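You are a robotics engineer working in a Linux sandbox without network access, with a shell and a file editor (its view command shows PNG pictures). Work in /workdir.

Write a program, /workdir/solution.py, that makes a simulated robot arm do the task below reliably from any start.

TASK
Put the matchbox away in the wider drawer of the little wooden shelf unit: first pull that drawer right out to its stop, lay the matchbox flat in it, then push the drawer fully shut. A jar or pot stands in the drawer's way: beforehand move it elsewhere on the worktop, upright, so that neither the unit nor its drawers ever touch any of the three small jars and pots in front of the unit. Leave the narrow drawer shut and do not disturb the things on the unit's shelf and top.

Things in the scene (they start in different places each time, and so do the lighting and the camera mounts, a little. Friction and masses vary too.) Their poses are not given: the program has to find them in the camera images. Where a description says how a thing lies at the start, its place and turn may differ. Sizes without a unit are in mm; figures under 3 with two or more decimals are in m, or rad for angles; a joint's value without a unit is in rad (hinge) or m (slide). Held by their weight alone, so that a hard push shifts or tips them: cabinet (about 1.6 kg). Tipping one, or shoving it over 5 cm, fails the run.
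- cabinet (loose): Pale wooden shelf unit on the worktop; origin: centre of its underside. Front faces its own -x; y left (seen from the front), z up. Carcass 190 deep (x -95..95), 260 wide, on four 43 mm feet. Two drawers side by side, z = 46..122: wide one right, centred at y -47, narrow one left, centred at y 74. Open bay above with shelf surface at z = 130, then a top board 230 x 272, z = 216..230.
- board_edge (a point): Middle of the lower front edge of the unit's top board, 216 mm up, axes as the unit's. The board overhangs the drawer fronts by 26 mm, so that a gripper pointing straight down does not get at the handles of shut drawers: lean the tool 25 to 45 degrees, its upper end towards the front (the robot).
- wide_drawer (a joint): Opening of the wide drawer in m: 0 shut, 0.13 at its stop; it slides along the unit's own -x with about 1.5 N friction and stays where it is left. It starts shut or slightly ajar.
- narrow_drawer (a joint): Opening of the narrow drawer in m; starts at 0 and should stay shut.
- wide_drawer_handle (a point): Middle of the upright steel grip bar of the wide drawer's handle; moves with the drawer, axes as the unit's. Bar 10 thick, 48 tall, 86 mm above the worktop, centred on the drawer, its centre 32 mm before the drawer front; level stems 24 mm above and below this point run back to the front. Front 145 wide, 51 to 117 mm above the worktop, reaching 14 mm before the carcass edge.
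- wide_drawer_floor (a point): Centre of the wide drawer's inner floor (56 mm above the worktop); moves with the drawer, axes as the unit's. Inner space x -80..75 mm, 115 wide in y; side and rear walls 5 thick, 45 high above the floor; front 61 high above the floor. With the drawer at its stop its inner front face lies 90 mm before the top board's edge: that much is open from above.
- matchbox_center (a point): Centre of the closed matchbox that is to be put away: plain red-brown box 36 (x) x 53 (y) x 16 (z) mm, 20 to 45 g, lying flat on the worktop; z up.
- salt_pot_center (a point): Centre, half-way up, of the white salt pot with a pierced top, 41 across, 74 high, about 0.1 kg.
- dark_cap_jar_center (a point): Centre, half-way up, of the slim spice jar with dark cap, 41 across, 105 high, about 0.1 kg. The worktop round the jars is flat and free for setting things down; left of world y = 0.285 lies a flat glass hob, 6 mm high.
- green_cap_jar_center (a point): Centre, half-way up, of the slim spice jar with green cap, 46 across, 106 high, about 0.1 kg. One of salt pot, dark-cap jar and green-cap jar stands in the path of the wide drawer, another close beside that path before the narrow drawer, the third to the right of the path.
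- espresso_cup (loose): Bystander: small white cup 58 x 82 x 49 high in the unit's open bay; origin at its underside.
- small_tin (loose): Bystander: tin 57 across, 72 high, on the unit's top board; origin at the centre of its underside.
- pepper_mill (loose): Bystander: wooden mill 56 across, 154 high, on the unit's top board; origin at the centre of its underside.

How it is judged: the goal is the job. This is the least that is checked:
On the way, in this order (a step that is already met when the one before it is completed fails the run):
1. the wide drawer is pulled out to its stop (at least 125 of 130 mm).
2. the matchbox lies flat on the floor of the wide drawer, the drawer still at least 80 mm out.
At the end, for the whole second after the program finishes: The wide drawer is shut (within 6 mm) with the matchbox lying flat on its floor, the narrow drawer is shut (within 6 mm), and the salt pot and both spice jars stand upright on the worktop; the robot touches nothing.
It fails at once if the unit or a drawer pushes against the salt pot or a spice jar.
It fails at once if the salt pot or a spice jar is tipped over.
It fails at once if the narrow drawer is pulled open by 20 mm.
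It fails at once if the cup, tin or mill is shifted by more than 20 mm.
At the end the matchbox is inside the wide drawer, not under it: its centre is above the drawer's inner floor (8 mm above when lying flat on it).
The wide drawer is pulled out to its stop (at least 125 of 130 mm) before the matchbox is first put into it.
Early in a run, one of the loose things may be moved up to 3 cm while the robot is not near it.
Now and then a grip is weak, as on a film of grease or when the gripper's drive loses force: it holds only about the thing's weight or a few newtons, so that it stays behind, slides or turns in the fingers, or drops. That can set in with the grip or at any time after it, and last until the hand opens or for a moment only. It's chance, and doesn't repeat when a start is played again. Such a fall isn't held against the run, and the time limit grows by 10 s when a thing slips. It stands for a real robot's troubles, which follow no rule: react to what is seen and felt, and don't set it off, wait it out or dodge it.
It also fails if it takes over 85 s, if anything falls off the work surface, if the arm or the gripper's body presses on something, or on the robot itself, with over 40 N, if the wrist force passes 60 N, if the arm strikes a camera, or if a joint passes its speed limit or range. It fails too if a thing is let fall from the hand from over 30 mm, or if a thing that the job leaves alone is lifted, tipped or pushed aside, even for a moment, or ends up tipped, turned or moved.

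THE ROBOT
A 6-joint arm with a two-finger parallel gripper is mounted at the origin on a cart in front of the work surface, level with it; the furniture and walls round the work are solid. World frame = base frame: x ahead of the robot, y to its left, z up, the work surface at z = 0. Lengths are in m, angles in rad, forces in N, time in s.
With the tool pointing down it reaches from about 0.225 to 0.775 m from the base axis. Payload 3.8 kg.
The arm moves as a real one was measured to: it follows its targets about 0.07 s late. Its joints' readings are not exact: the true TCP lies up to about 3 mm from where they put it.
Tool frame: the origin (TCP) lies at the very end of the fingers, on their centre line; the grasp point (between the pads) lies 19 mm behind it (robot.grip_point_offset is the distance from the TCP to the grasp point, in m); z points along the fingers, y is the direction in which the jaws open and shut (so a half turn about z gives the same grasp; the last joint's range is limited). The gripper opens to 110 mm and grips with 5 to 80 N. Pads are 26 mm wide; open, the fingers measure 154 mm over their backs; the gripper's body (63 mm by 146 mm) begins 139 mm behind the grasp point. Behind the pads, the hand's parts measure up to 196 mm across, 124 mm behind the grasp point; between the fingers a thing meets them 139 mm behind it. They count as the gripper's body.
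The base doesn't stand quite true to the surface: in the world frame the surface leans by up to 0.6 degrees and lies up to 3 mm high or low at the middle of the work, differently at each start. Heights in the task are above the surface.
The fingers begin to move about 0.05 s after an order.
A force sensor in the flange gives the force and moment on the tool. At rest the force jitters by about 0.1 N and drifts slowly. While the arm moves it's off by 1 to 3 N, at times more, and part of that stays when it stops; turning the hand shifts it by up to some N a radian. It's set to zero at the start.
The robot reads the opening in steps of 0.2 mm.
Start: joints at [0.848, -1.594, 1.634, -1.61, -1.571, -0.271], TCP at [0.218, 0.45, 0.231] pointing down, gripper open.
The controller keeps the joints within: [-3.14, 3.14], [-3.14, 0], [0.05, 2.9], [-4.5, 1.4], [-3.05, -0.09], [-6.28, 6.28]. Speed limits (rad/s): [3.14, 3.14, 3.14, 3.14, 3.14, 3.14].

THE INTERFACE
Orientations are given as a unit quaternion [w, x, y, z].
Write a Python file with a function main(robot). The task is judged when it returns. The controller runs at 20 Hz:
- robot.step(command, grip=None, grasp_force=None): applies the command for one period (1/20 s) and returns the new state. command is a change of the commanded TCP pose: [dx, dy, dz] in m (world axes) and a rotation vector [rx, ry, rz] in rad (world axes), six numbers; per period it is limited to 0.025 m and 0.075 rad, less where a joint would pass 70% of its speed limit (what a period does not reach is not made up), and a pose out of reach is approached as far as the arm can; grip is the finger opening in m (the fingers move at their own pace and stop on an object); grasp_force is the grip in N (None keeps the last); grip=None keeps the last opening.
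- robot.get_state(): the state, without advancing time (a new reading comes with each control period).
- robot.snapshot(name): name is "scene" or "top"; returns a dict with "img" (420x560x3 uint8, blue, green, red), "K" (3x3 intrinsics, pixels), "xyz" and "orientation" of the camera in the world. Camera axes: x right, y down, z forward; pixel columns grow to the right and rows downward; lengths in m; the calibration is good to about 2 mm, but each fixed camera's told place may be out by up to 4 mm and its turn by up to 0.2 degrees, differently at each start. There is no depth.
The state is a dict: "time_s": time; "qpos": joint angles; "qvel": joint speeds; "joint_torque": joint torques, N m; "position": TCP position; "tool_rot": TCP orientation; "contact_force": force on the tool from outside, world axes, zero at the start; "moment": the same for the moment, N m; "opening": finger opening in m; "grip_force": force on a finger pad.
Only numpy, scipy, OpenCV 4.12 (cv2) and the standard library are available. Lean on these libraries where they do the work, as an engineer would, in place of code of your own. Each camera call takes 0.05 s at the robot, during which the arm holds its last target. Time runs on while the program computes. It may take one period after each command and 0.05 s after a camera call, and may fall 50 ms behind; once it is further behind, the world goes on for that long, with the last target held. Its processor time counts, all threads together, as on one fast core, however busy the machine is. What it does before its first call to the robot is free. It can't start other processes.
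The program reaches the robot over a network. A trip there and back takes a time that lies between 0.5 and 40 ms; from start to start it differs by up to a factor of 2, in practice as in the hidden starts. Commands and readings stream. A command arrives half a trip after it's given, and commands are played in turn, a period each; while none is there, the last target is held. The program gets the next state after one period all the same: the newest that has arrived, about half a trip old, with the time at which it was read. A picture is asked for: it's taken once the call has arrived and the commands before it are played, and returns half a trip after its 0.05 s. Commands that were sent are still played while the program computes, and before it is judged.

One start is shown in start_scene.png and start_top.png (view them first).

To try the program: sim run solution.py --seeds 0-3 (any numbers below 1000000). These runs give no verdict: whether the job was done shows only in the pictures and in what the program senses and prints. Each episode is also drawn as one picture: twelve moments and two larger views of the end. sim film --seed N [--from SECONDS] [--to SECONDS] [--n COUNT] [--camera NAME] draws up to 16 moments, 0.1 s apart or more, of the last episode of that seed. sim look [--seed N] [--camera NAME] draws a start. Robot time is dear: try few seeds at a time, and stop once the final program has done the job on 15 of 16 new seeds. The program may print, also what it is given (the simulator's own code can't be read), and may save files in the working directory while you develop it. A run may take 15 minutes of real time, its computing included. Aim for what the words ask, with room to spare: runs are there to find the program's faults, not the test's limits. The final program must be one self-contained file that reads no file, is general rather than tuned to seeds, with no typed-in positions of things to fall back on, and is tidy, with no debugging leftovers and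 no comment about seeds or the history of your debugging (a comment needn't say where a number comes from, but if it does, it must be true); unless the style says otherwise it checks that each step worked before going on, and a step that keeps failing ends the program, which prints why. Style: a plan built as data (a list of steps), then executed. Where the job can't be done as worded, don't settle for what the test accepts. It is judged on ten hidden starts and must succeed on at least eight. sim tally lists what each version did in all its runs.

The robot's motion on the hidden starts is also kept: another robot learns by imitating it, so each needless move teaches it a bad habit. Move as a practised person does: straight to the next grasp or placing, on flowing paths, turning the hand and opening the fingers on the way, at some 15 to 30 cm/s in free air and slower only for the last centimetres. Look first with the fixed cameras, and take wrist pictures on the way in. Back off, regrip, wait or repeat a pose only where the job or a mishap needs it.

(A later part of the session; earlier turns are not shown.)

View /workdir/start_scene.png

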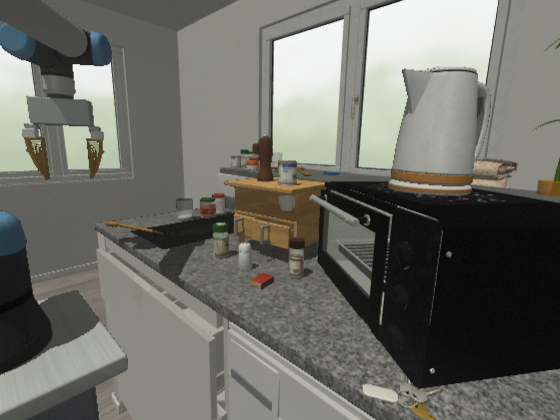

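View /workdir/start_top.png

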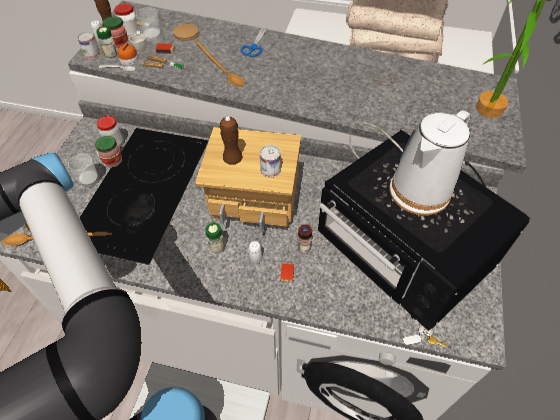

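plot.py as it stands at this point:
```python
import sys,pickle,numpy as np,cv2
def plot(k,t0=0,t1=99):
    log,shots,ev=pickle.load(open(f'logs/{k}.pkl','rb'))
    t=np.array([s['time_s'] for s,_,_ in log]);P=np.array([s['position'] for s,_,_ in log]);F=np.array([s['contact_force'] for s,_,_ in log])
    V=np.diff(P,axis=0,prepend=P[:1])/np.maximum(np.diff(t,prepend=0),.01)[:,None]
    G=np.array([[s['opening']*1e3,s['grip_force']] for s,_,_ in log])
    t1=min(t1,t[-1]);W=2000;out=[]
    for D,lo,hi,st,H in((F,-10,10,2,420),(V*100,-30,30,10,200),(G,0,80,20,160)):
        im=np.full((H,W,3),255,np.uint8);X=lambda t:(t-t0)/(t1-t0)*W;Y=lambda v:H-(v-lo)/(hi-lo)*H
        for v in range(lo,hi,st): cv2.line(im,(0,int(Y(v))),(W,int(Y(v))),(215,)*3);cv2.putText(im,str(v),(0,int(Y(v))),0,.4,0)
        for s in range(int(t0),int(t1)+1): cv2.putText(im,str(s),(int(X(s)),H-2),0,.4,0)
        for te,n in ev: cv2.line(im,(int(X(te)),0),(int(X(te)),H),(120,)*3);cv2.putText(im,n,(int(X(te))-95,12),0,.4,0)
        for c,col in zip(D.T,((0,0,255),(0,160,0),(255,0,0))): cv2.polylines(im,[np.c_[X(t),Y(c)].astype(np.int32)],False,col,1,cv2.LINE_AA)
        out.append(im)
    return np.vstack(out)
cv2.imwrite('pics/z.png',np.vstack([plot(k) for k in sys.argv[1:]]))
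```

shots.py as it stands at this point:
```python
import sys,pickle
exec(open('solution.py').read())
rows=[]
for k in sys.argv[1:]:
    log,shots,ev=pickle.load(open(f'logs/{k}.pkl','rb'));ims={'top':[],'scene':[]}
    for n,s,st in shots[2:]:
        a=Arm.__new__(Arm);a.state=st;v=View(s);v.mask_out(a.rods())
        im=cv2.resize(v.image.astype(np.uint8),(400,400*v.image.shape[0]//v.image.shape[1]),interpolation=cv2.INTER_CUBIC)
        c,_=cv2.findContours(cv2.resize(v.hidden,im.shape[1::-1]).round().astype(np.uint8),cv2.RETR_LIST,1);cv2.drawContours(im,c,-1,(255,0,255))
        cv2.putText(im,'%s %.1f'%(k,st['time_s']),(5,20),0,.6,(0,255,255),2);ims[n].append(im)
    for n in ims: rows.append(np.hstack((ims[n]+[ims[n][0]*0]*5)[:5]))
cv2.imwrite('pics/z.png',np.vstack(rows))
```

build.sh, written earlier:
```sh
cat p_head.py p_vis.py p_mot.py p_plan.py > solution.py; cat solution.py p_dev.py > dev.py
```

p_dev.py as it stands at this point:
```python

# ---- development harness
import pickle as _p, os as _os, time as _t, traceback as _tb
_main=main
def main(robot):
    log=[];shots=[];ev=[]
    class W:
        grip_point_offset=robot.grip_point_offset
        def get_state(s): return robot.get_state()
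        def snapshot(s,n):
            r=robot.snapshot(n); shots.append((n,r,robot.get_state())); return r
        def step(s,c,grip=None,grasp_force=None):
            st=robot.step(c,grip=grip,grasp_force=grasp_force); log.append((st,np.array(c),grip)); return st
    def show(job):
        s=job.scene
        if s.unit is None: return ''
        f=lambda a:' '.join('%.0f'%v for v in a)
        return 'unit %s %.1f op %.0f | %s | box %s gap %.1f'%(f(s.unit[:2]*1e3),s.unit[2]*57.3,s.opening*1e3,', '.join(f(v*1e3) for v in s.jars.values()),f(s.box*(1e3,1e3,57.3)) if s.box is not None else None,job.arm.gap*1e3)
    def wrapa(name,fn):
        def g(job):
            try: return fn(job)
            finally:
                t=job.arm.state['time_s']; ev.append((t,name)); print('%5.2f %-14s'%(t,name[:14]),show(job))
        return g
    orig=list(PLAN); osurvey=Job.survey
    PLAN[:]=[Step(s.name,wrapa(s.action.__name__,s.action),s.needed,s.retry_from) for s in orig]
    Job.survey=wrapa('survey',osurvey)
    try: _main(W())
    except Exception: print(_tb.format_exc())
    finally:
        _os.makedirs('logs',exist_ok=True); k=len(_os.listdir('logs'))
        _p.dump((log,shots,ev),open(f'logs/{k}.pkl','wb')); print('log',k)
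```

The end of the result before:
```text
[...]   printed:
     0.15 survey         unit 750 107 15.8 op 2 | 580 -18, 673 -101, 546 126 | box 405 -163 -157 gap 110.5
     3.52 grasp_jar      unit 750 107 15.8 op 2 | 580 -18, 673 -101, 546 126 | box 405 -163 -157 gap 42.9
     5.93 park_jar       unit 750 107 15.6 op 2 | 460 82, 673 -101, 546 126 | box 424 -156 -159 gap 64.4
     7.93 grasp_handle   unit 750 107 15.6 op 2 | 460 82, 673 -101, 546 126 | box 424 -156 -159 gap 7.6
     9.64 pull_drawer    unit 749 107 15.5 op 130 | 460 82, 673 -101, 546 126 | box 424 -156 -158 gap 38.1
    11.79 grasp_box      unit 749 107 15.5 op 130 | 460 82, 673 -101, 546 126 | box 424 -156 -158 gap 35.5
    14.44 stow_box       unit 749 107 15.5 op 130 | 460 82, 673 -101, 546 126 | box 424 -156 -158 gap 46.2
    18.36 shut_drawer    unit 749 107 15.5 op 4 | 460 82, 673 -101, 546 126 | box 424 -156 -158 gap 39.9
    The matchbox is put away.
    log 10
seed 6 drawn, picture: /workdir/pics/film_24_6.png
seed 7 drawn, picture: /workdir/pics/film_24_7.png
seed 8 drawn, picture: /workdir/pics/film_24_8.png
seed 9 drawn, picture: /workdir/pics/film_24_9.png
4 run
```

```bash
cd /workdir; sim tally | tail -3; python3 plot.py 8 10; cp pics/z.png pics/z2.png; python3 shots.py 6 8; cat > summ.py <<'E'
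import sys,pickle,numpy as np
for k in sys.argv[1:]:
    log,shots,ev=pickle.load(open(f'logs/{k}.pkl','rb'))
    t=np.array([s['time_s'] for s,_,_ in log]);P=np.array([s['position'] for s,_,_ in log]);g=np.array([s['grip_force'] for s,_,_ in log]);E={n:x for x,n in ev}
    at=lambda x:P[min(np.searchsorted(t,x-1e-6),len(t)-1)]
    m=(t>E['stow_box']+.6)&(g>.4);Q=P[m]
    print(k,'pulled %.1f'%(1e3*np.linalg.norm((at(E['grasp_handle'])-at(E['pull_drawer']))[:2])),'pushed %.1f'%(1e3*np.linalg.norm(Q[:,:2]-Q[0,:2],axis=1).max()),'pad peak %.1f'%g[m].max(),'pick z %.1f drop dz %.1f'%(at(E['grasp_box'])[2]*1e3,1e3*(at(E['stow_box'])-at(E['grasp_box']))[2]),'jar dz %.1f'%(1e3*(at(E['park_jar'])-at(E['grasp_jar']))[2]))
E
python3 summ.py 6 7 8 9 10 11; sim film --seed 3 --camera top --from 14.5 --to 17.5 --n 8
```

View /workdir/pics/z2.png

View /workdir/pics/z.png

```text
version 4, dev.py: 4 runs, on seeds 2-5; peak wrist force 9 N, highest fall 0 mm, largest shift of a thing to be left alone 8 mm
version 5, dev.py: 6 runs, on seeds 3-4,6-9; peak wrist force 9 N, highest fall 0 mm, largest shift of a thing to be left alone 2 mm
The program as it stands hasn't run.
6 pulled 128.5 pushed 131.1 pad peak 3.5 pick z 4.8 drop dz 58.4 jar dz -0.7
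7 pulled 119.0 pushed 130.5 pad peak 2.6 pick z 9.7 drop dz 56.3 jar dz 0.5
8 pulled 125.5 pushed 129.2 pad peak 2.8 pick z 6.1 drop dz 59.5 jar dz 0.6
9 pulled 110.6 pushed 130.9 pad peak 3.1 pick z 7.4 drop dz 57.6 jar dz 1.1
10 pulled 126.4 pushed 130.2 pad peak 2.9 pick z 6.3 drop dz 55.3 jar dz 0.5
11 pulled 113.4 pushed 129.9 pad peak 2.2 pick z 5.9 drop dz 56.5 jar dz 0.5
picture: /workdir/pics/part_0_3.png
```

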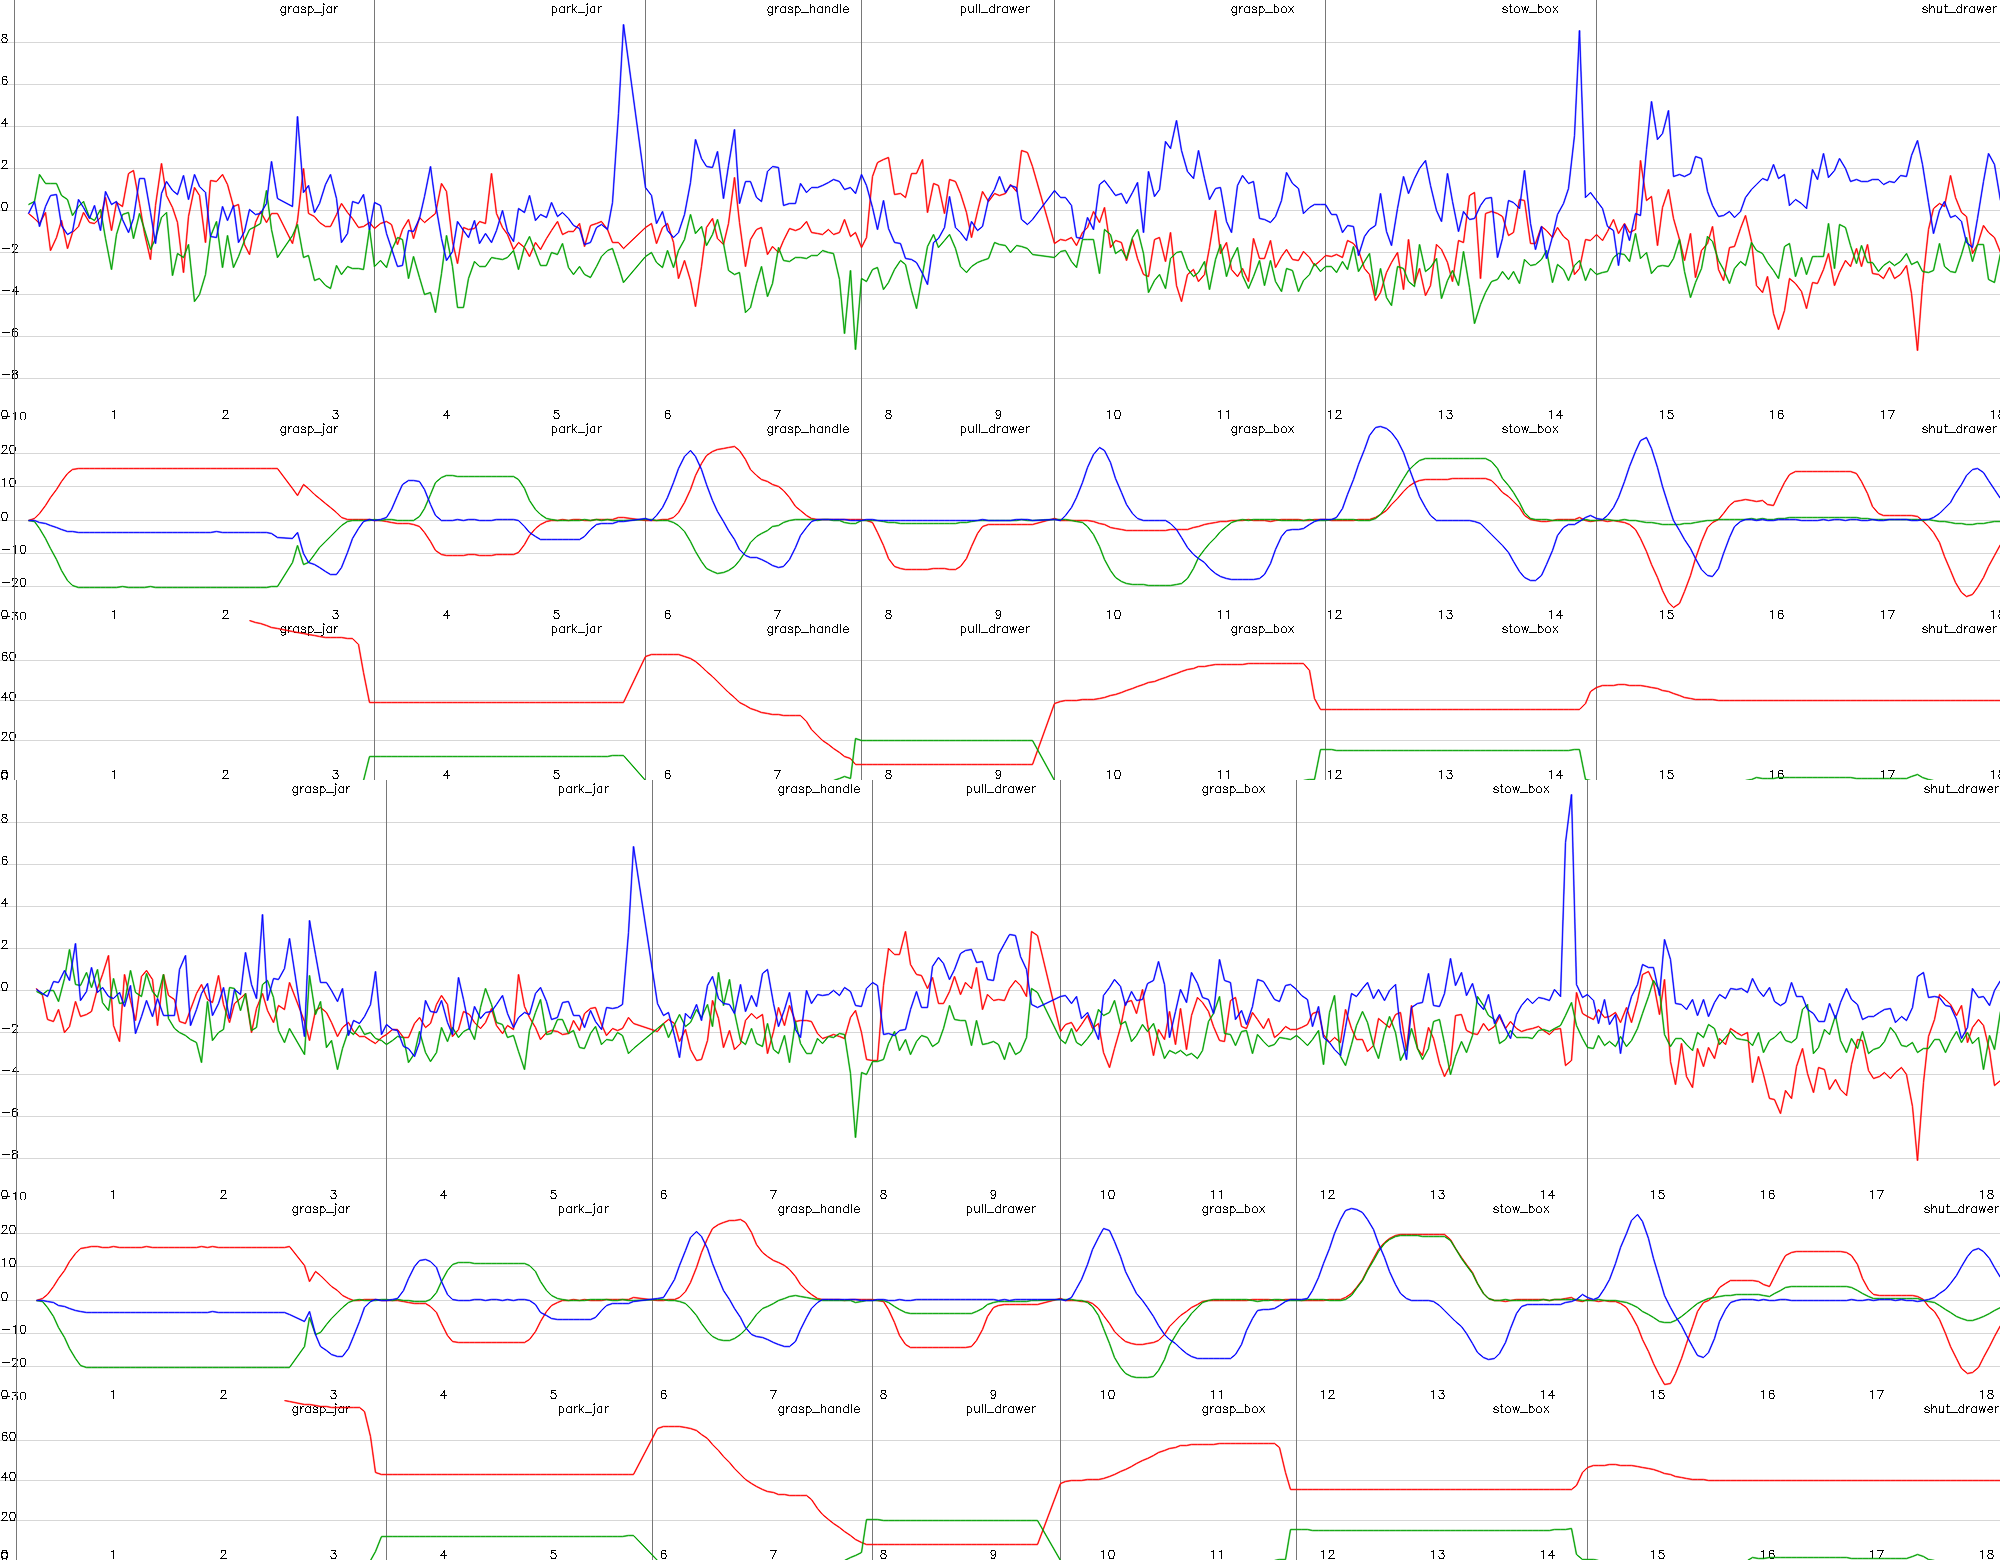

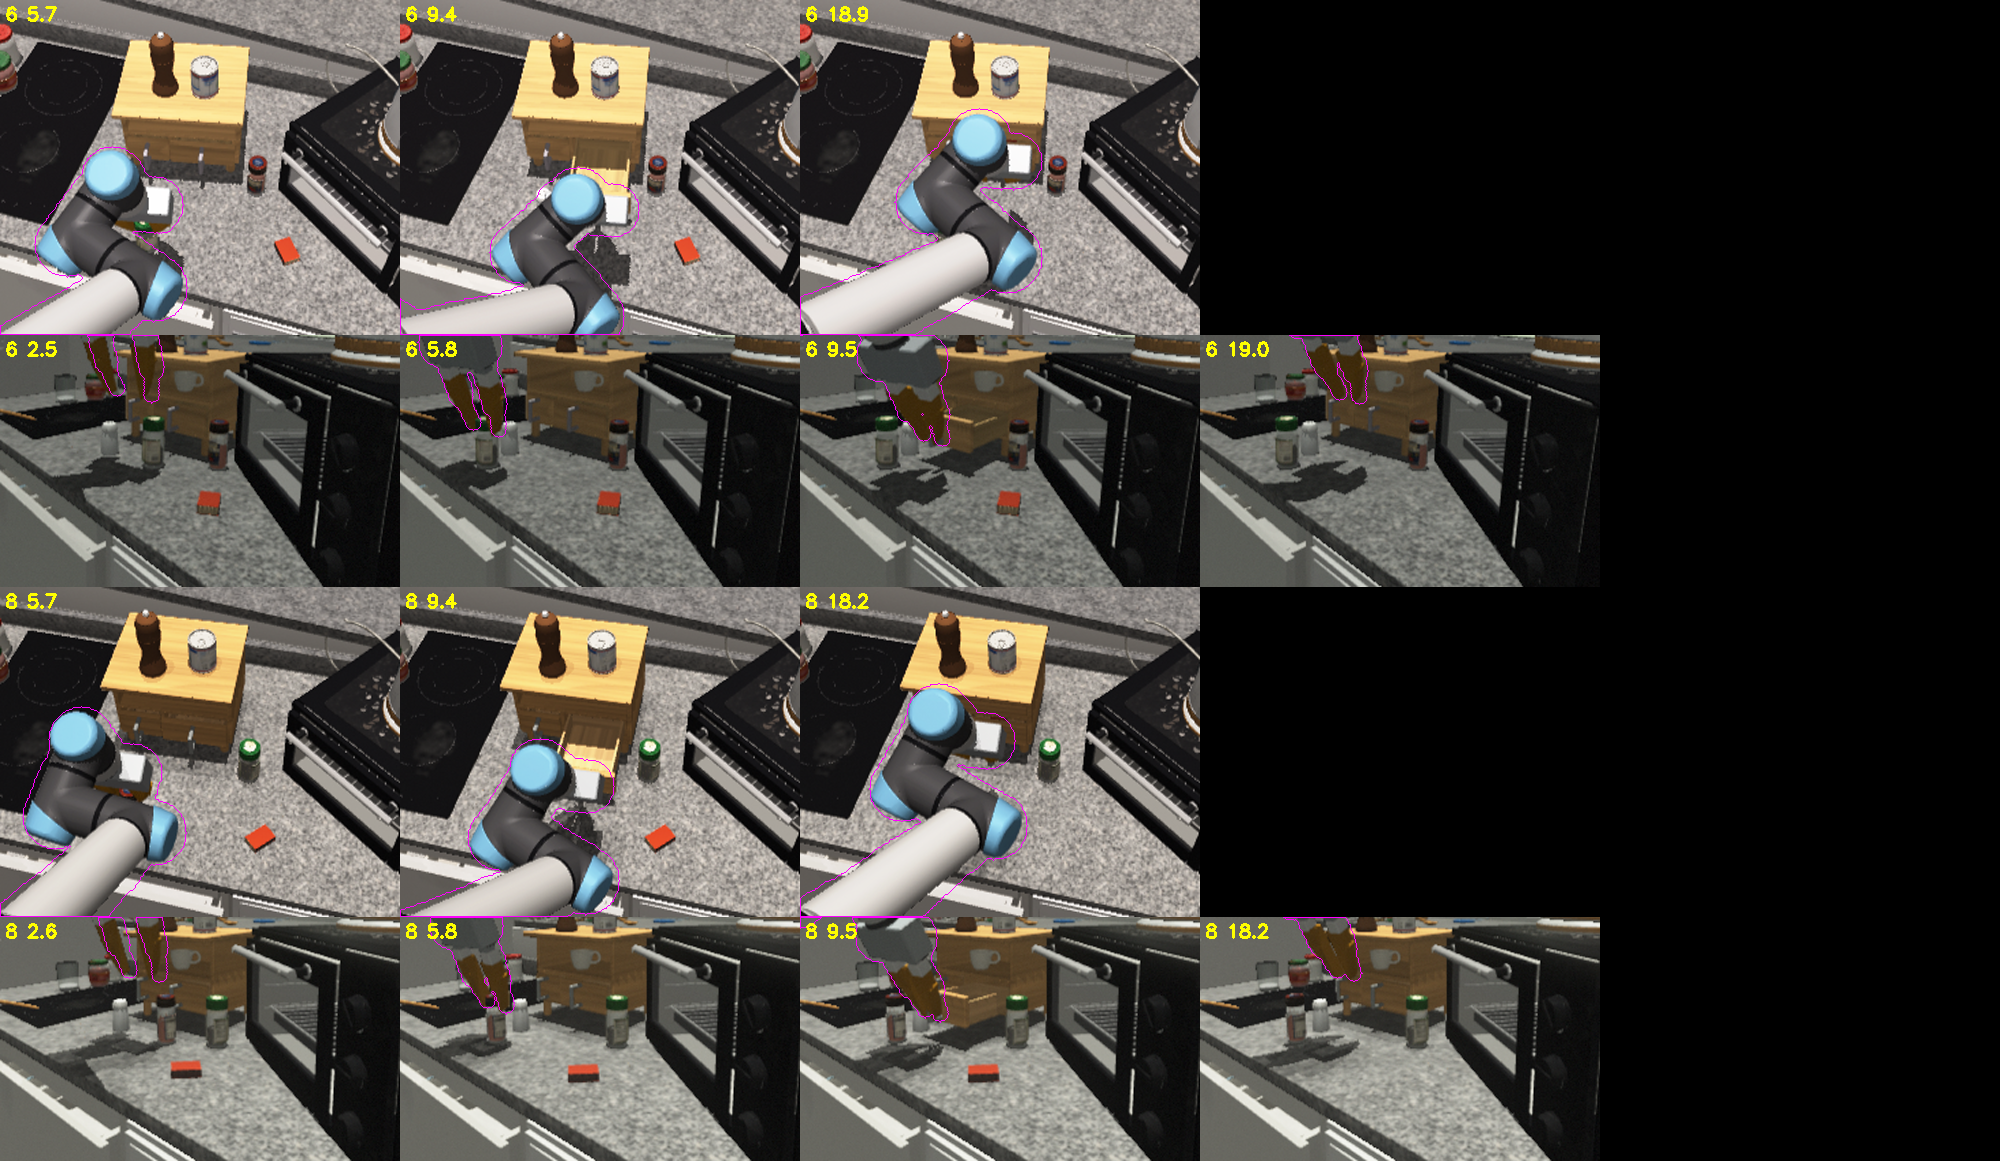

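```bash
cd /workdir; python3 - <<'E'
s=open('p_dev.py').read()
s=s.replace("            st=robot.step(c,","""            f=faults.get(cur[0])
            if f is not None:
                cur[1]+=1
                if cur[1]==f: cur[2]=robot.get_state()['opening']; print('   inject',cur[0],'tick',f,robot.get_state()['position'].round(3))
                if f<=cur[1]<f+(12 if f<3 else 6) and grip==0: grip=cur[2]+.006
            st=robot.step(c,""")
s=s.replace("    class W:","    cur=[None,0,0];rng=np.random.default_rng(int(robot.snapshot('top')['xyz'][0]*-1e7));faults={'park_jar':int(rng.choice([1,12,18,24])),'pull_drawer':int(rng.integers(1,20)),'stow_box':int(rng.choice([1,14,20,26,30,34]))}\n    class W:")
s=s.replace("            try: return fn(job)\n            finally:","            cur[:2]=name,0\n            try: return fn(job)\n            finally:\n                faults.pop(name,None);cur[0]=None")
open('p_fault.py','w').write(s)
E
echo 'cat solution.py p_fault.py > fault.py' >> build.sh; sh build.sh; sim run fault.py --seeds 12-15
```

View /workdir/pics/part_0_3.png

```text
seed 12: ran (25.52 s, 0.22 s of it while the program computed)
  peaks (forces smoothed over 0.04 s; joint_speed as a share of its limit): {'wrist_N': 18.48, 'joint_speed': 0.32}
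  printed:
     0.23 survey         unit 778 109 2.6 op 4 | 634 -76, 566 53, 584 162 | box 436 -259 -165 gap 110.5
     3.31 grasp_jar      unit 778 109 2.6 op 4 | 634 -76, 566 53, 584 162 | box 436 -259 -165 gap 38.9
       inject park_jar tick 24 [0.494 0.138 0.114]
     5.12 park_jar       unit 778 109 2.6 op 4 | 634 -76, 486 143, 584 162 | box 423 -250 -165 gap 60.4
     7.02 grasp_handle   unit 778 109 2.6 op 4 | 634 -76, 486 143, 584 162 | box 423 -250 -165 gap 7.6
       inject pull_drawer tick 11 [0.594 0.054 0.073]
     8.02 pull_drawer    unit 778 109 2.6 op 4 | 634 -76, 486 143, 584 162 | box 423 -250 -165 gap 1.3
    'pull the drawer out' failed: the handle slipped from the fingers
     9.88 survey         unit 778 109 2.4 op 68 | 634 -76, 485 143, 585 161 | box 423 -250 -165 gap 39.9
    12.03 grasp_handle   unit 778 109 2.4 op 68 | 634 -76, 485 143, 585 161 | box 423 -250 -165 gap 7.6
    13.24 pull_drawer    unit 776 109 2.1 op 130 | 634 -76, 485 143, 585 161 | box 423 -250 -165 gap 38.4
    15.89 grasp_box      unit 776 109 2.1 op 130 | 634 -76, 485 143, 585 161 | box 423 -250 -165 gap 35.6
       inject stow_box tick 34 [ 0.575 -0.01   0.145]
    17.99 stow_box       unit 776 109 2.1 op 130 | 634 -76, 485 143, 585 161 | box 423 -250 -165 gap 24.4
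    'lay the matchbox in the drawer' failed: the matchbox slipped from the fingers
    19.95 survey         unit 776 109 2.1 op 128 | 634 -76, 485 143, 585 163 | box 598 39 -175 gap 39.9
    24.22 shut_drawer    unit 777 109 2.2 op 0 | 634 -76, 485 143, 585 163 | box 598 39 -175 gap 39.9
    The matchbox is put away.
    log 13
seed 13: ran (32.02 s, 0.28 s of it while the program computed)
  peaks (forces smoothed over 0.04 s; joint_speed as a share of its limit): {'wrist_N': 6.55, 'joint_speed': 0.3}
  printed:
     0.22 survey         unit 766 58 4.0 op 0 | 637 -123, 572 112, 574 -5 | box 527 -207 -153 gap 110.5
     3.65 grasp_jar      unit 766 58 4.0 op 0 | 637 -123, 572 112, 574 -5 | box 527 -207 -153 gap 32.8
       inject park_jar tick 12 [0.562 0.005 0.085]
     4.65 park_jar       unit 766 58 4.0 op 0 | 637 -123, 572 112, 574 -5 | box 527 -207 -153 gap 21.8
    'set the jar aside' failed: the salt pot slipped from the fingers
     6.26 survey         unit 766 58 4.0 op 0 | 637 -123, 572 112, 630 -309 | box 521 -234 -152 gap 39.9
     8.56 grasp_handle   unit 766 58 4.0 op 0 | 637 -123, 572 112, 630 -309 | box 521 -234 -152 gap 7.4
       inject pull_drawer tick 7 [ 0.617 -0.     0.074]
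     9.36 pull_drawer    unit 766 58 4.0 op 0 | 637 -123, 572 112, 630 -309 | box 521 -234 -152 gap 1.3
    'pull the drawer out' failed: the handle slipped from the fingers
    11.22 survey         unit 766 58 3.8 op 34 | 637 -123, 572 112, 630 -309 | box 521 -234 -152 gap 39.9
    13.47 grasp_handle   unit 766 58 3.8 op 34 | 637 -123, 572 112, 630 -309 | box 521 -234 -152 gap 7.6
    14.87 pull_drawer    unit 765 59 3.4 op 130 | 637 -123, 572 112, 617 -325 | box 521 -234 -153 gap 38.1
    17.62 grasp_box      unit 765 59 3.4 op 130 | 637 -123, 572 112, 617 -325 | box 521 -234 -153 gap 52.3
       inject stow_box tick 14 [ 0.528 -0.226  0.118]
    18.72 stow_box       unit 765 59 3.4 op 130 | 637 -123, 572 112, 617 -325 | box 521 -234 -153 gap 41.2
    'lay the matchbox in the drawer' failed: the matchbox slipped from the fingers
    20.93 survey         unit 765 59 3.4 op 128 | 637 -123, 572 112, 630 -304 | box 558 -149 -149 gap 53.3
    24.05 grasp_box      unit 765 59 3.4 op 128 | 637 -123, 572 112, 630 -304 | box 558 -149 -149 gap 52.3
    26.65 stow_box       unit 765 59 3.4 op 128 | 637 -123, 572 112, 630 -304 | box 558 -149 -149 gap 56.8
    30.71 shut_drawer    unit 766 59 3.6 op 2 | 637 -123, 572 112, 617 -325 | box 558 -149 -149 gap 39.9
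    The matchbox is put away.
    log 15
seed 14: ran (35.28 s, 0.18 s of it while the program computed)
  peaks (forces smoothed over 0.04 s; joint_speed as a share of its limit): {'wrist_N': 7.67, 'joint_speed': 0.33}
  printed:
     0.23 survey         unit 714 109 8.2 op 0 | 608 -75, 514 5, 494 162 | box 443 -199 133 gap 110.5
     3.32 grasp_jar      unit 714 109 8.2 op 0 | 608 -75, 514 5, 494 162 | box 443 -199 133 gap 38.9
       inject park_jar tick 12 [0.503 0.016 0.115]
     4.32 park_jar       unit 714 109 8.2 op 0 | 608 -75, 514 5, 494 162 | box 443 -199 133 gap 27.9
    'set the jar aside' failed: the dark-cap jar slipped from the fingers
     5.88 survey         unit 714 109 8.2 op 0 | 608 -75, 487 59, 494 162 | box 464 -204 133 gap 39.9
     7.61 grasp_jar      unit 714 109 8.2 op 0 | 608 -75, 487 59, 494 162 | box 464 -204 133 gap 38.9
     9.72 park_jar       unit 714 109 8.2 op 0 | 608 -75, 417 119, 494 162 | box 464 -204 133 gap 60.4
    11.62 grasp_handle   unit 714 109 8.2 op 0 | 608 -75, 417 119, 494 162 | box 464 -204 133 gap 7.4
       inject pull_drawer tick 17 [0.496 0.027 0.073]
    13.78 pull_drawer    unit 714 110 8.0 op 130 | 608 -75, 417 119, 494 162 | box 464 -204 133 gap 38.1
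    'pull the drawer out' failed: the drawer did not come to its stop
    15.58 survey         unit 714 110 8.0 op 120 | 608 -75, 417 119, 494 162 | box 464 -204 133 gap 50.2
    17.68 grasp_handle   unit 714 110 8.0 op 120 | 608 -75, 417 119, 494 162 | box 464 -204 133 gap 7.4
    18.59 pull_drawer    unit 712 110 7.6 op 130 | 608 -75, 417 119, 494 162 | box 464 -204 133 gap 38.4
    21.24 grasp_box      unit 712 110 7.6 op 130 | 608 -75, 417 119, 494 162 | box 464 -204 133 gap 35.5
       inject stow_box tick 26 [ 0.514 -0.08   0.145]
    22.94 stow_box       unit 712 110 7.6 op 130 | 608 -75, 417 119, 494 162 | box 464 -204 133 gap 24.4
    'lay the matchbox in the drawer' failed: the matchbox slipped from the fingers
    24.75 survey         unit 713 110 7.8 op 128 | 608 -75, 416 122, 494 162 | box 522 -134 178 gap 39.9
    27.66 grasp_box      unit 713 110 7.8 op 128 | 608 -75, 416 122, 494 162 | box 522 -134 178 gap 35.5
    29.96 stow_box       unit 713 110 7.8 op 128 | 608 -75, 416 122, 494 162 | box 522 -134 178 gap 46.4
    33.97 shut_drawer    unit 713 110 7.8 op 2 | 608 -75, 416 122, 494 162 | box 522 -134 178 gap 39.9
    The matchbox is put away.
    log 14
seed 15: ran (10.59 s, 0.09 s of it while the program computed)
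  peaks (forces smoothed over 0.04 s; joint_speed as a share of its limit): {'wrist_N': 6.46, 'joint_speed': 0.29}
  printed:
     0.23 survey         unit 732 79 -0.1 op 10 | 621 -102, 517 39, 546 163 | box 466 -188 -140 gap 110.5
     3.30 grasp_jar      unit 732 79 -0.1 op 10 | 621 -102, 517 39, 546 163 | box 466 -188 -140 gap 38.8
       inject park_jar tick 18 [0.479 0.09  0.114]
     4.87 park_jar       unit 732 79 -0.1 op 10 | 621 -103, 447 129, 546 163 | box 485 -172 -140 gap 61.7
     6.77 grasp_handle   unit 732 79 -0.1 op 10 | 621 -103, 447 129, 546 163 | box 485 -172 -140 gap 7.6
       inject pull_drawer tick 3 [0.588 0.033 0.072]
     7.37 pull_drawer    unit 732 79 -0.1 op 10 | 621 -103, 447 129, 546 163 | box 485 -172 -140 gap 1.5
    'pull the drawer out' failed: the handle slipped from the fingers
     9.28 survey         unit 733 78 -0.3 op 14 | 621 -102, 447 129, 546 163 | box 485 -172 -140 gap 39.9
    Giving up: the dark-cap jar is not to be seen standing on the worktop
    log 12
seed 12 drawn, picture: /workdir/pics/film_28_12.png
seed 13 drawn, picture: /workdir/pics/film_28_13.png
seed 14 drawn, picture: /workdir/pics/film_28_14.png
seed 15 drawn, picture: /workdir/pics/film_28_15.png
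4 run
```

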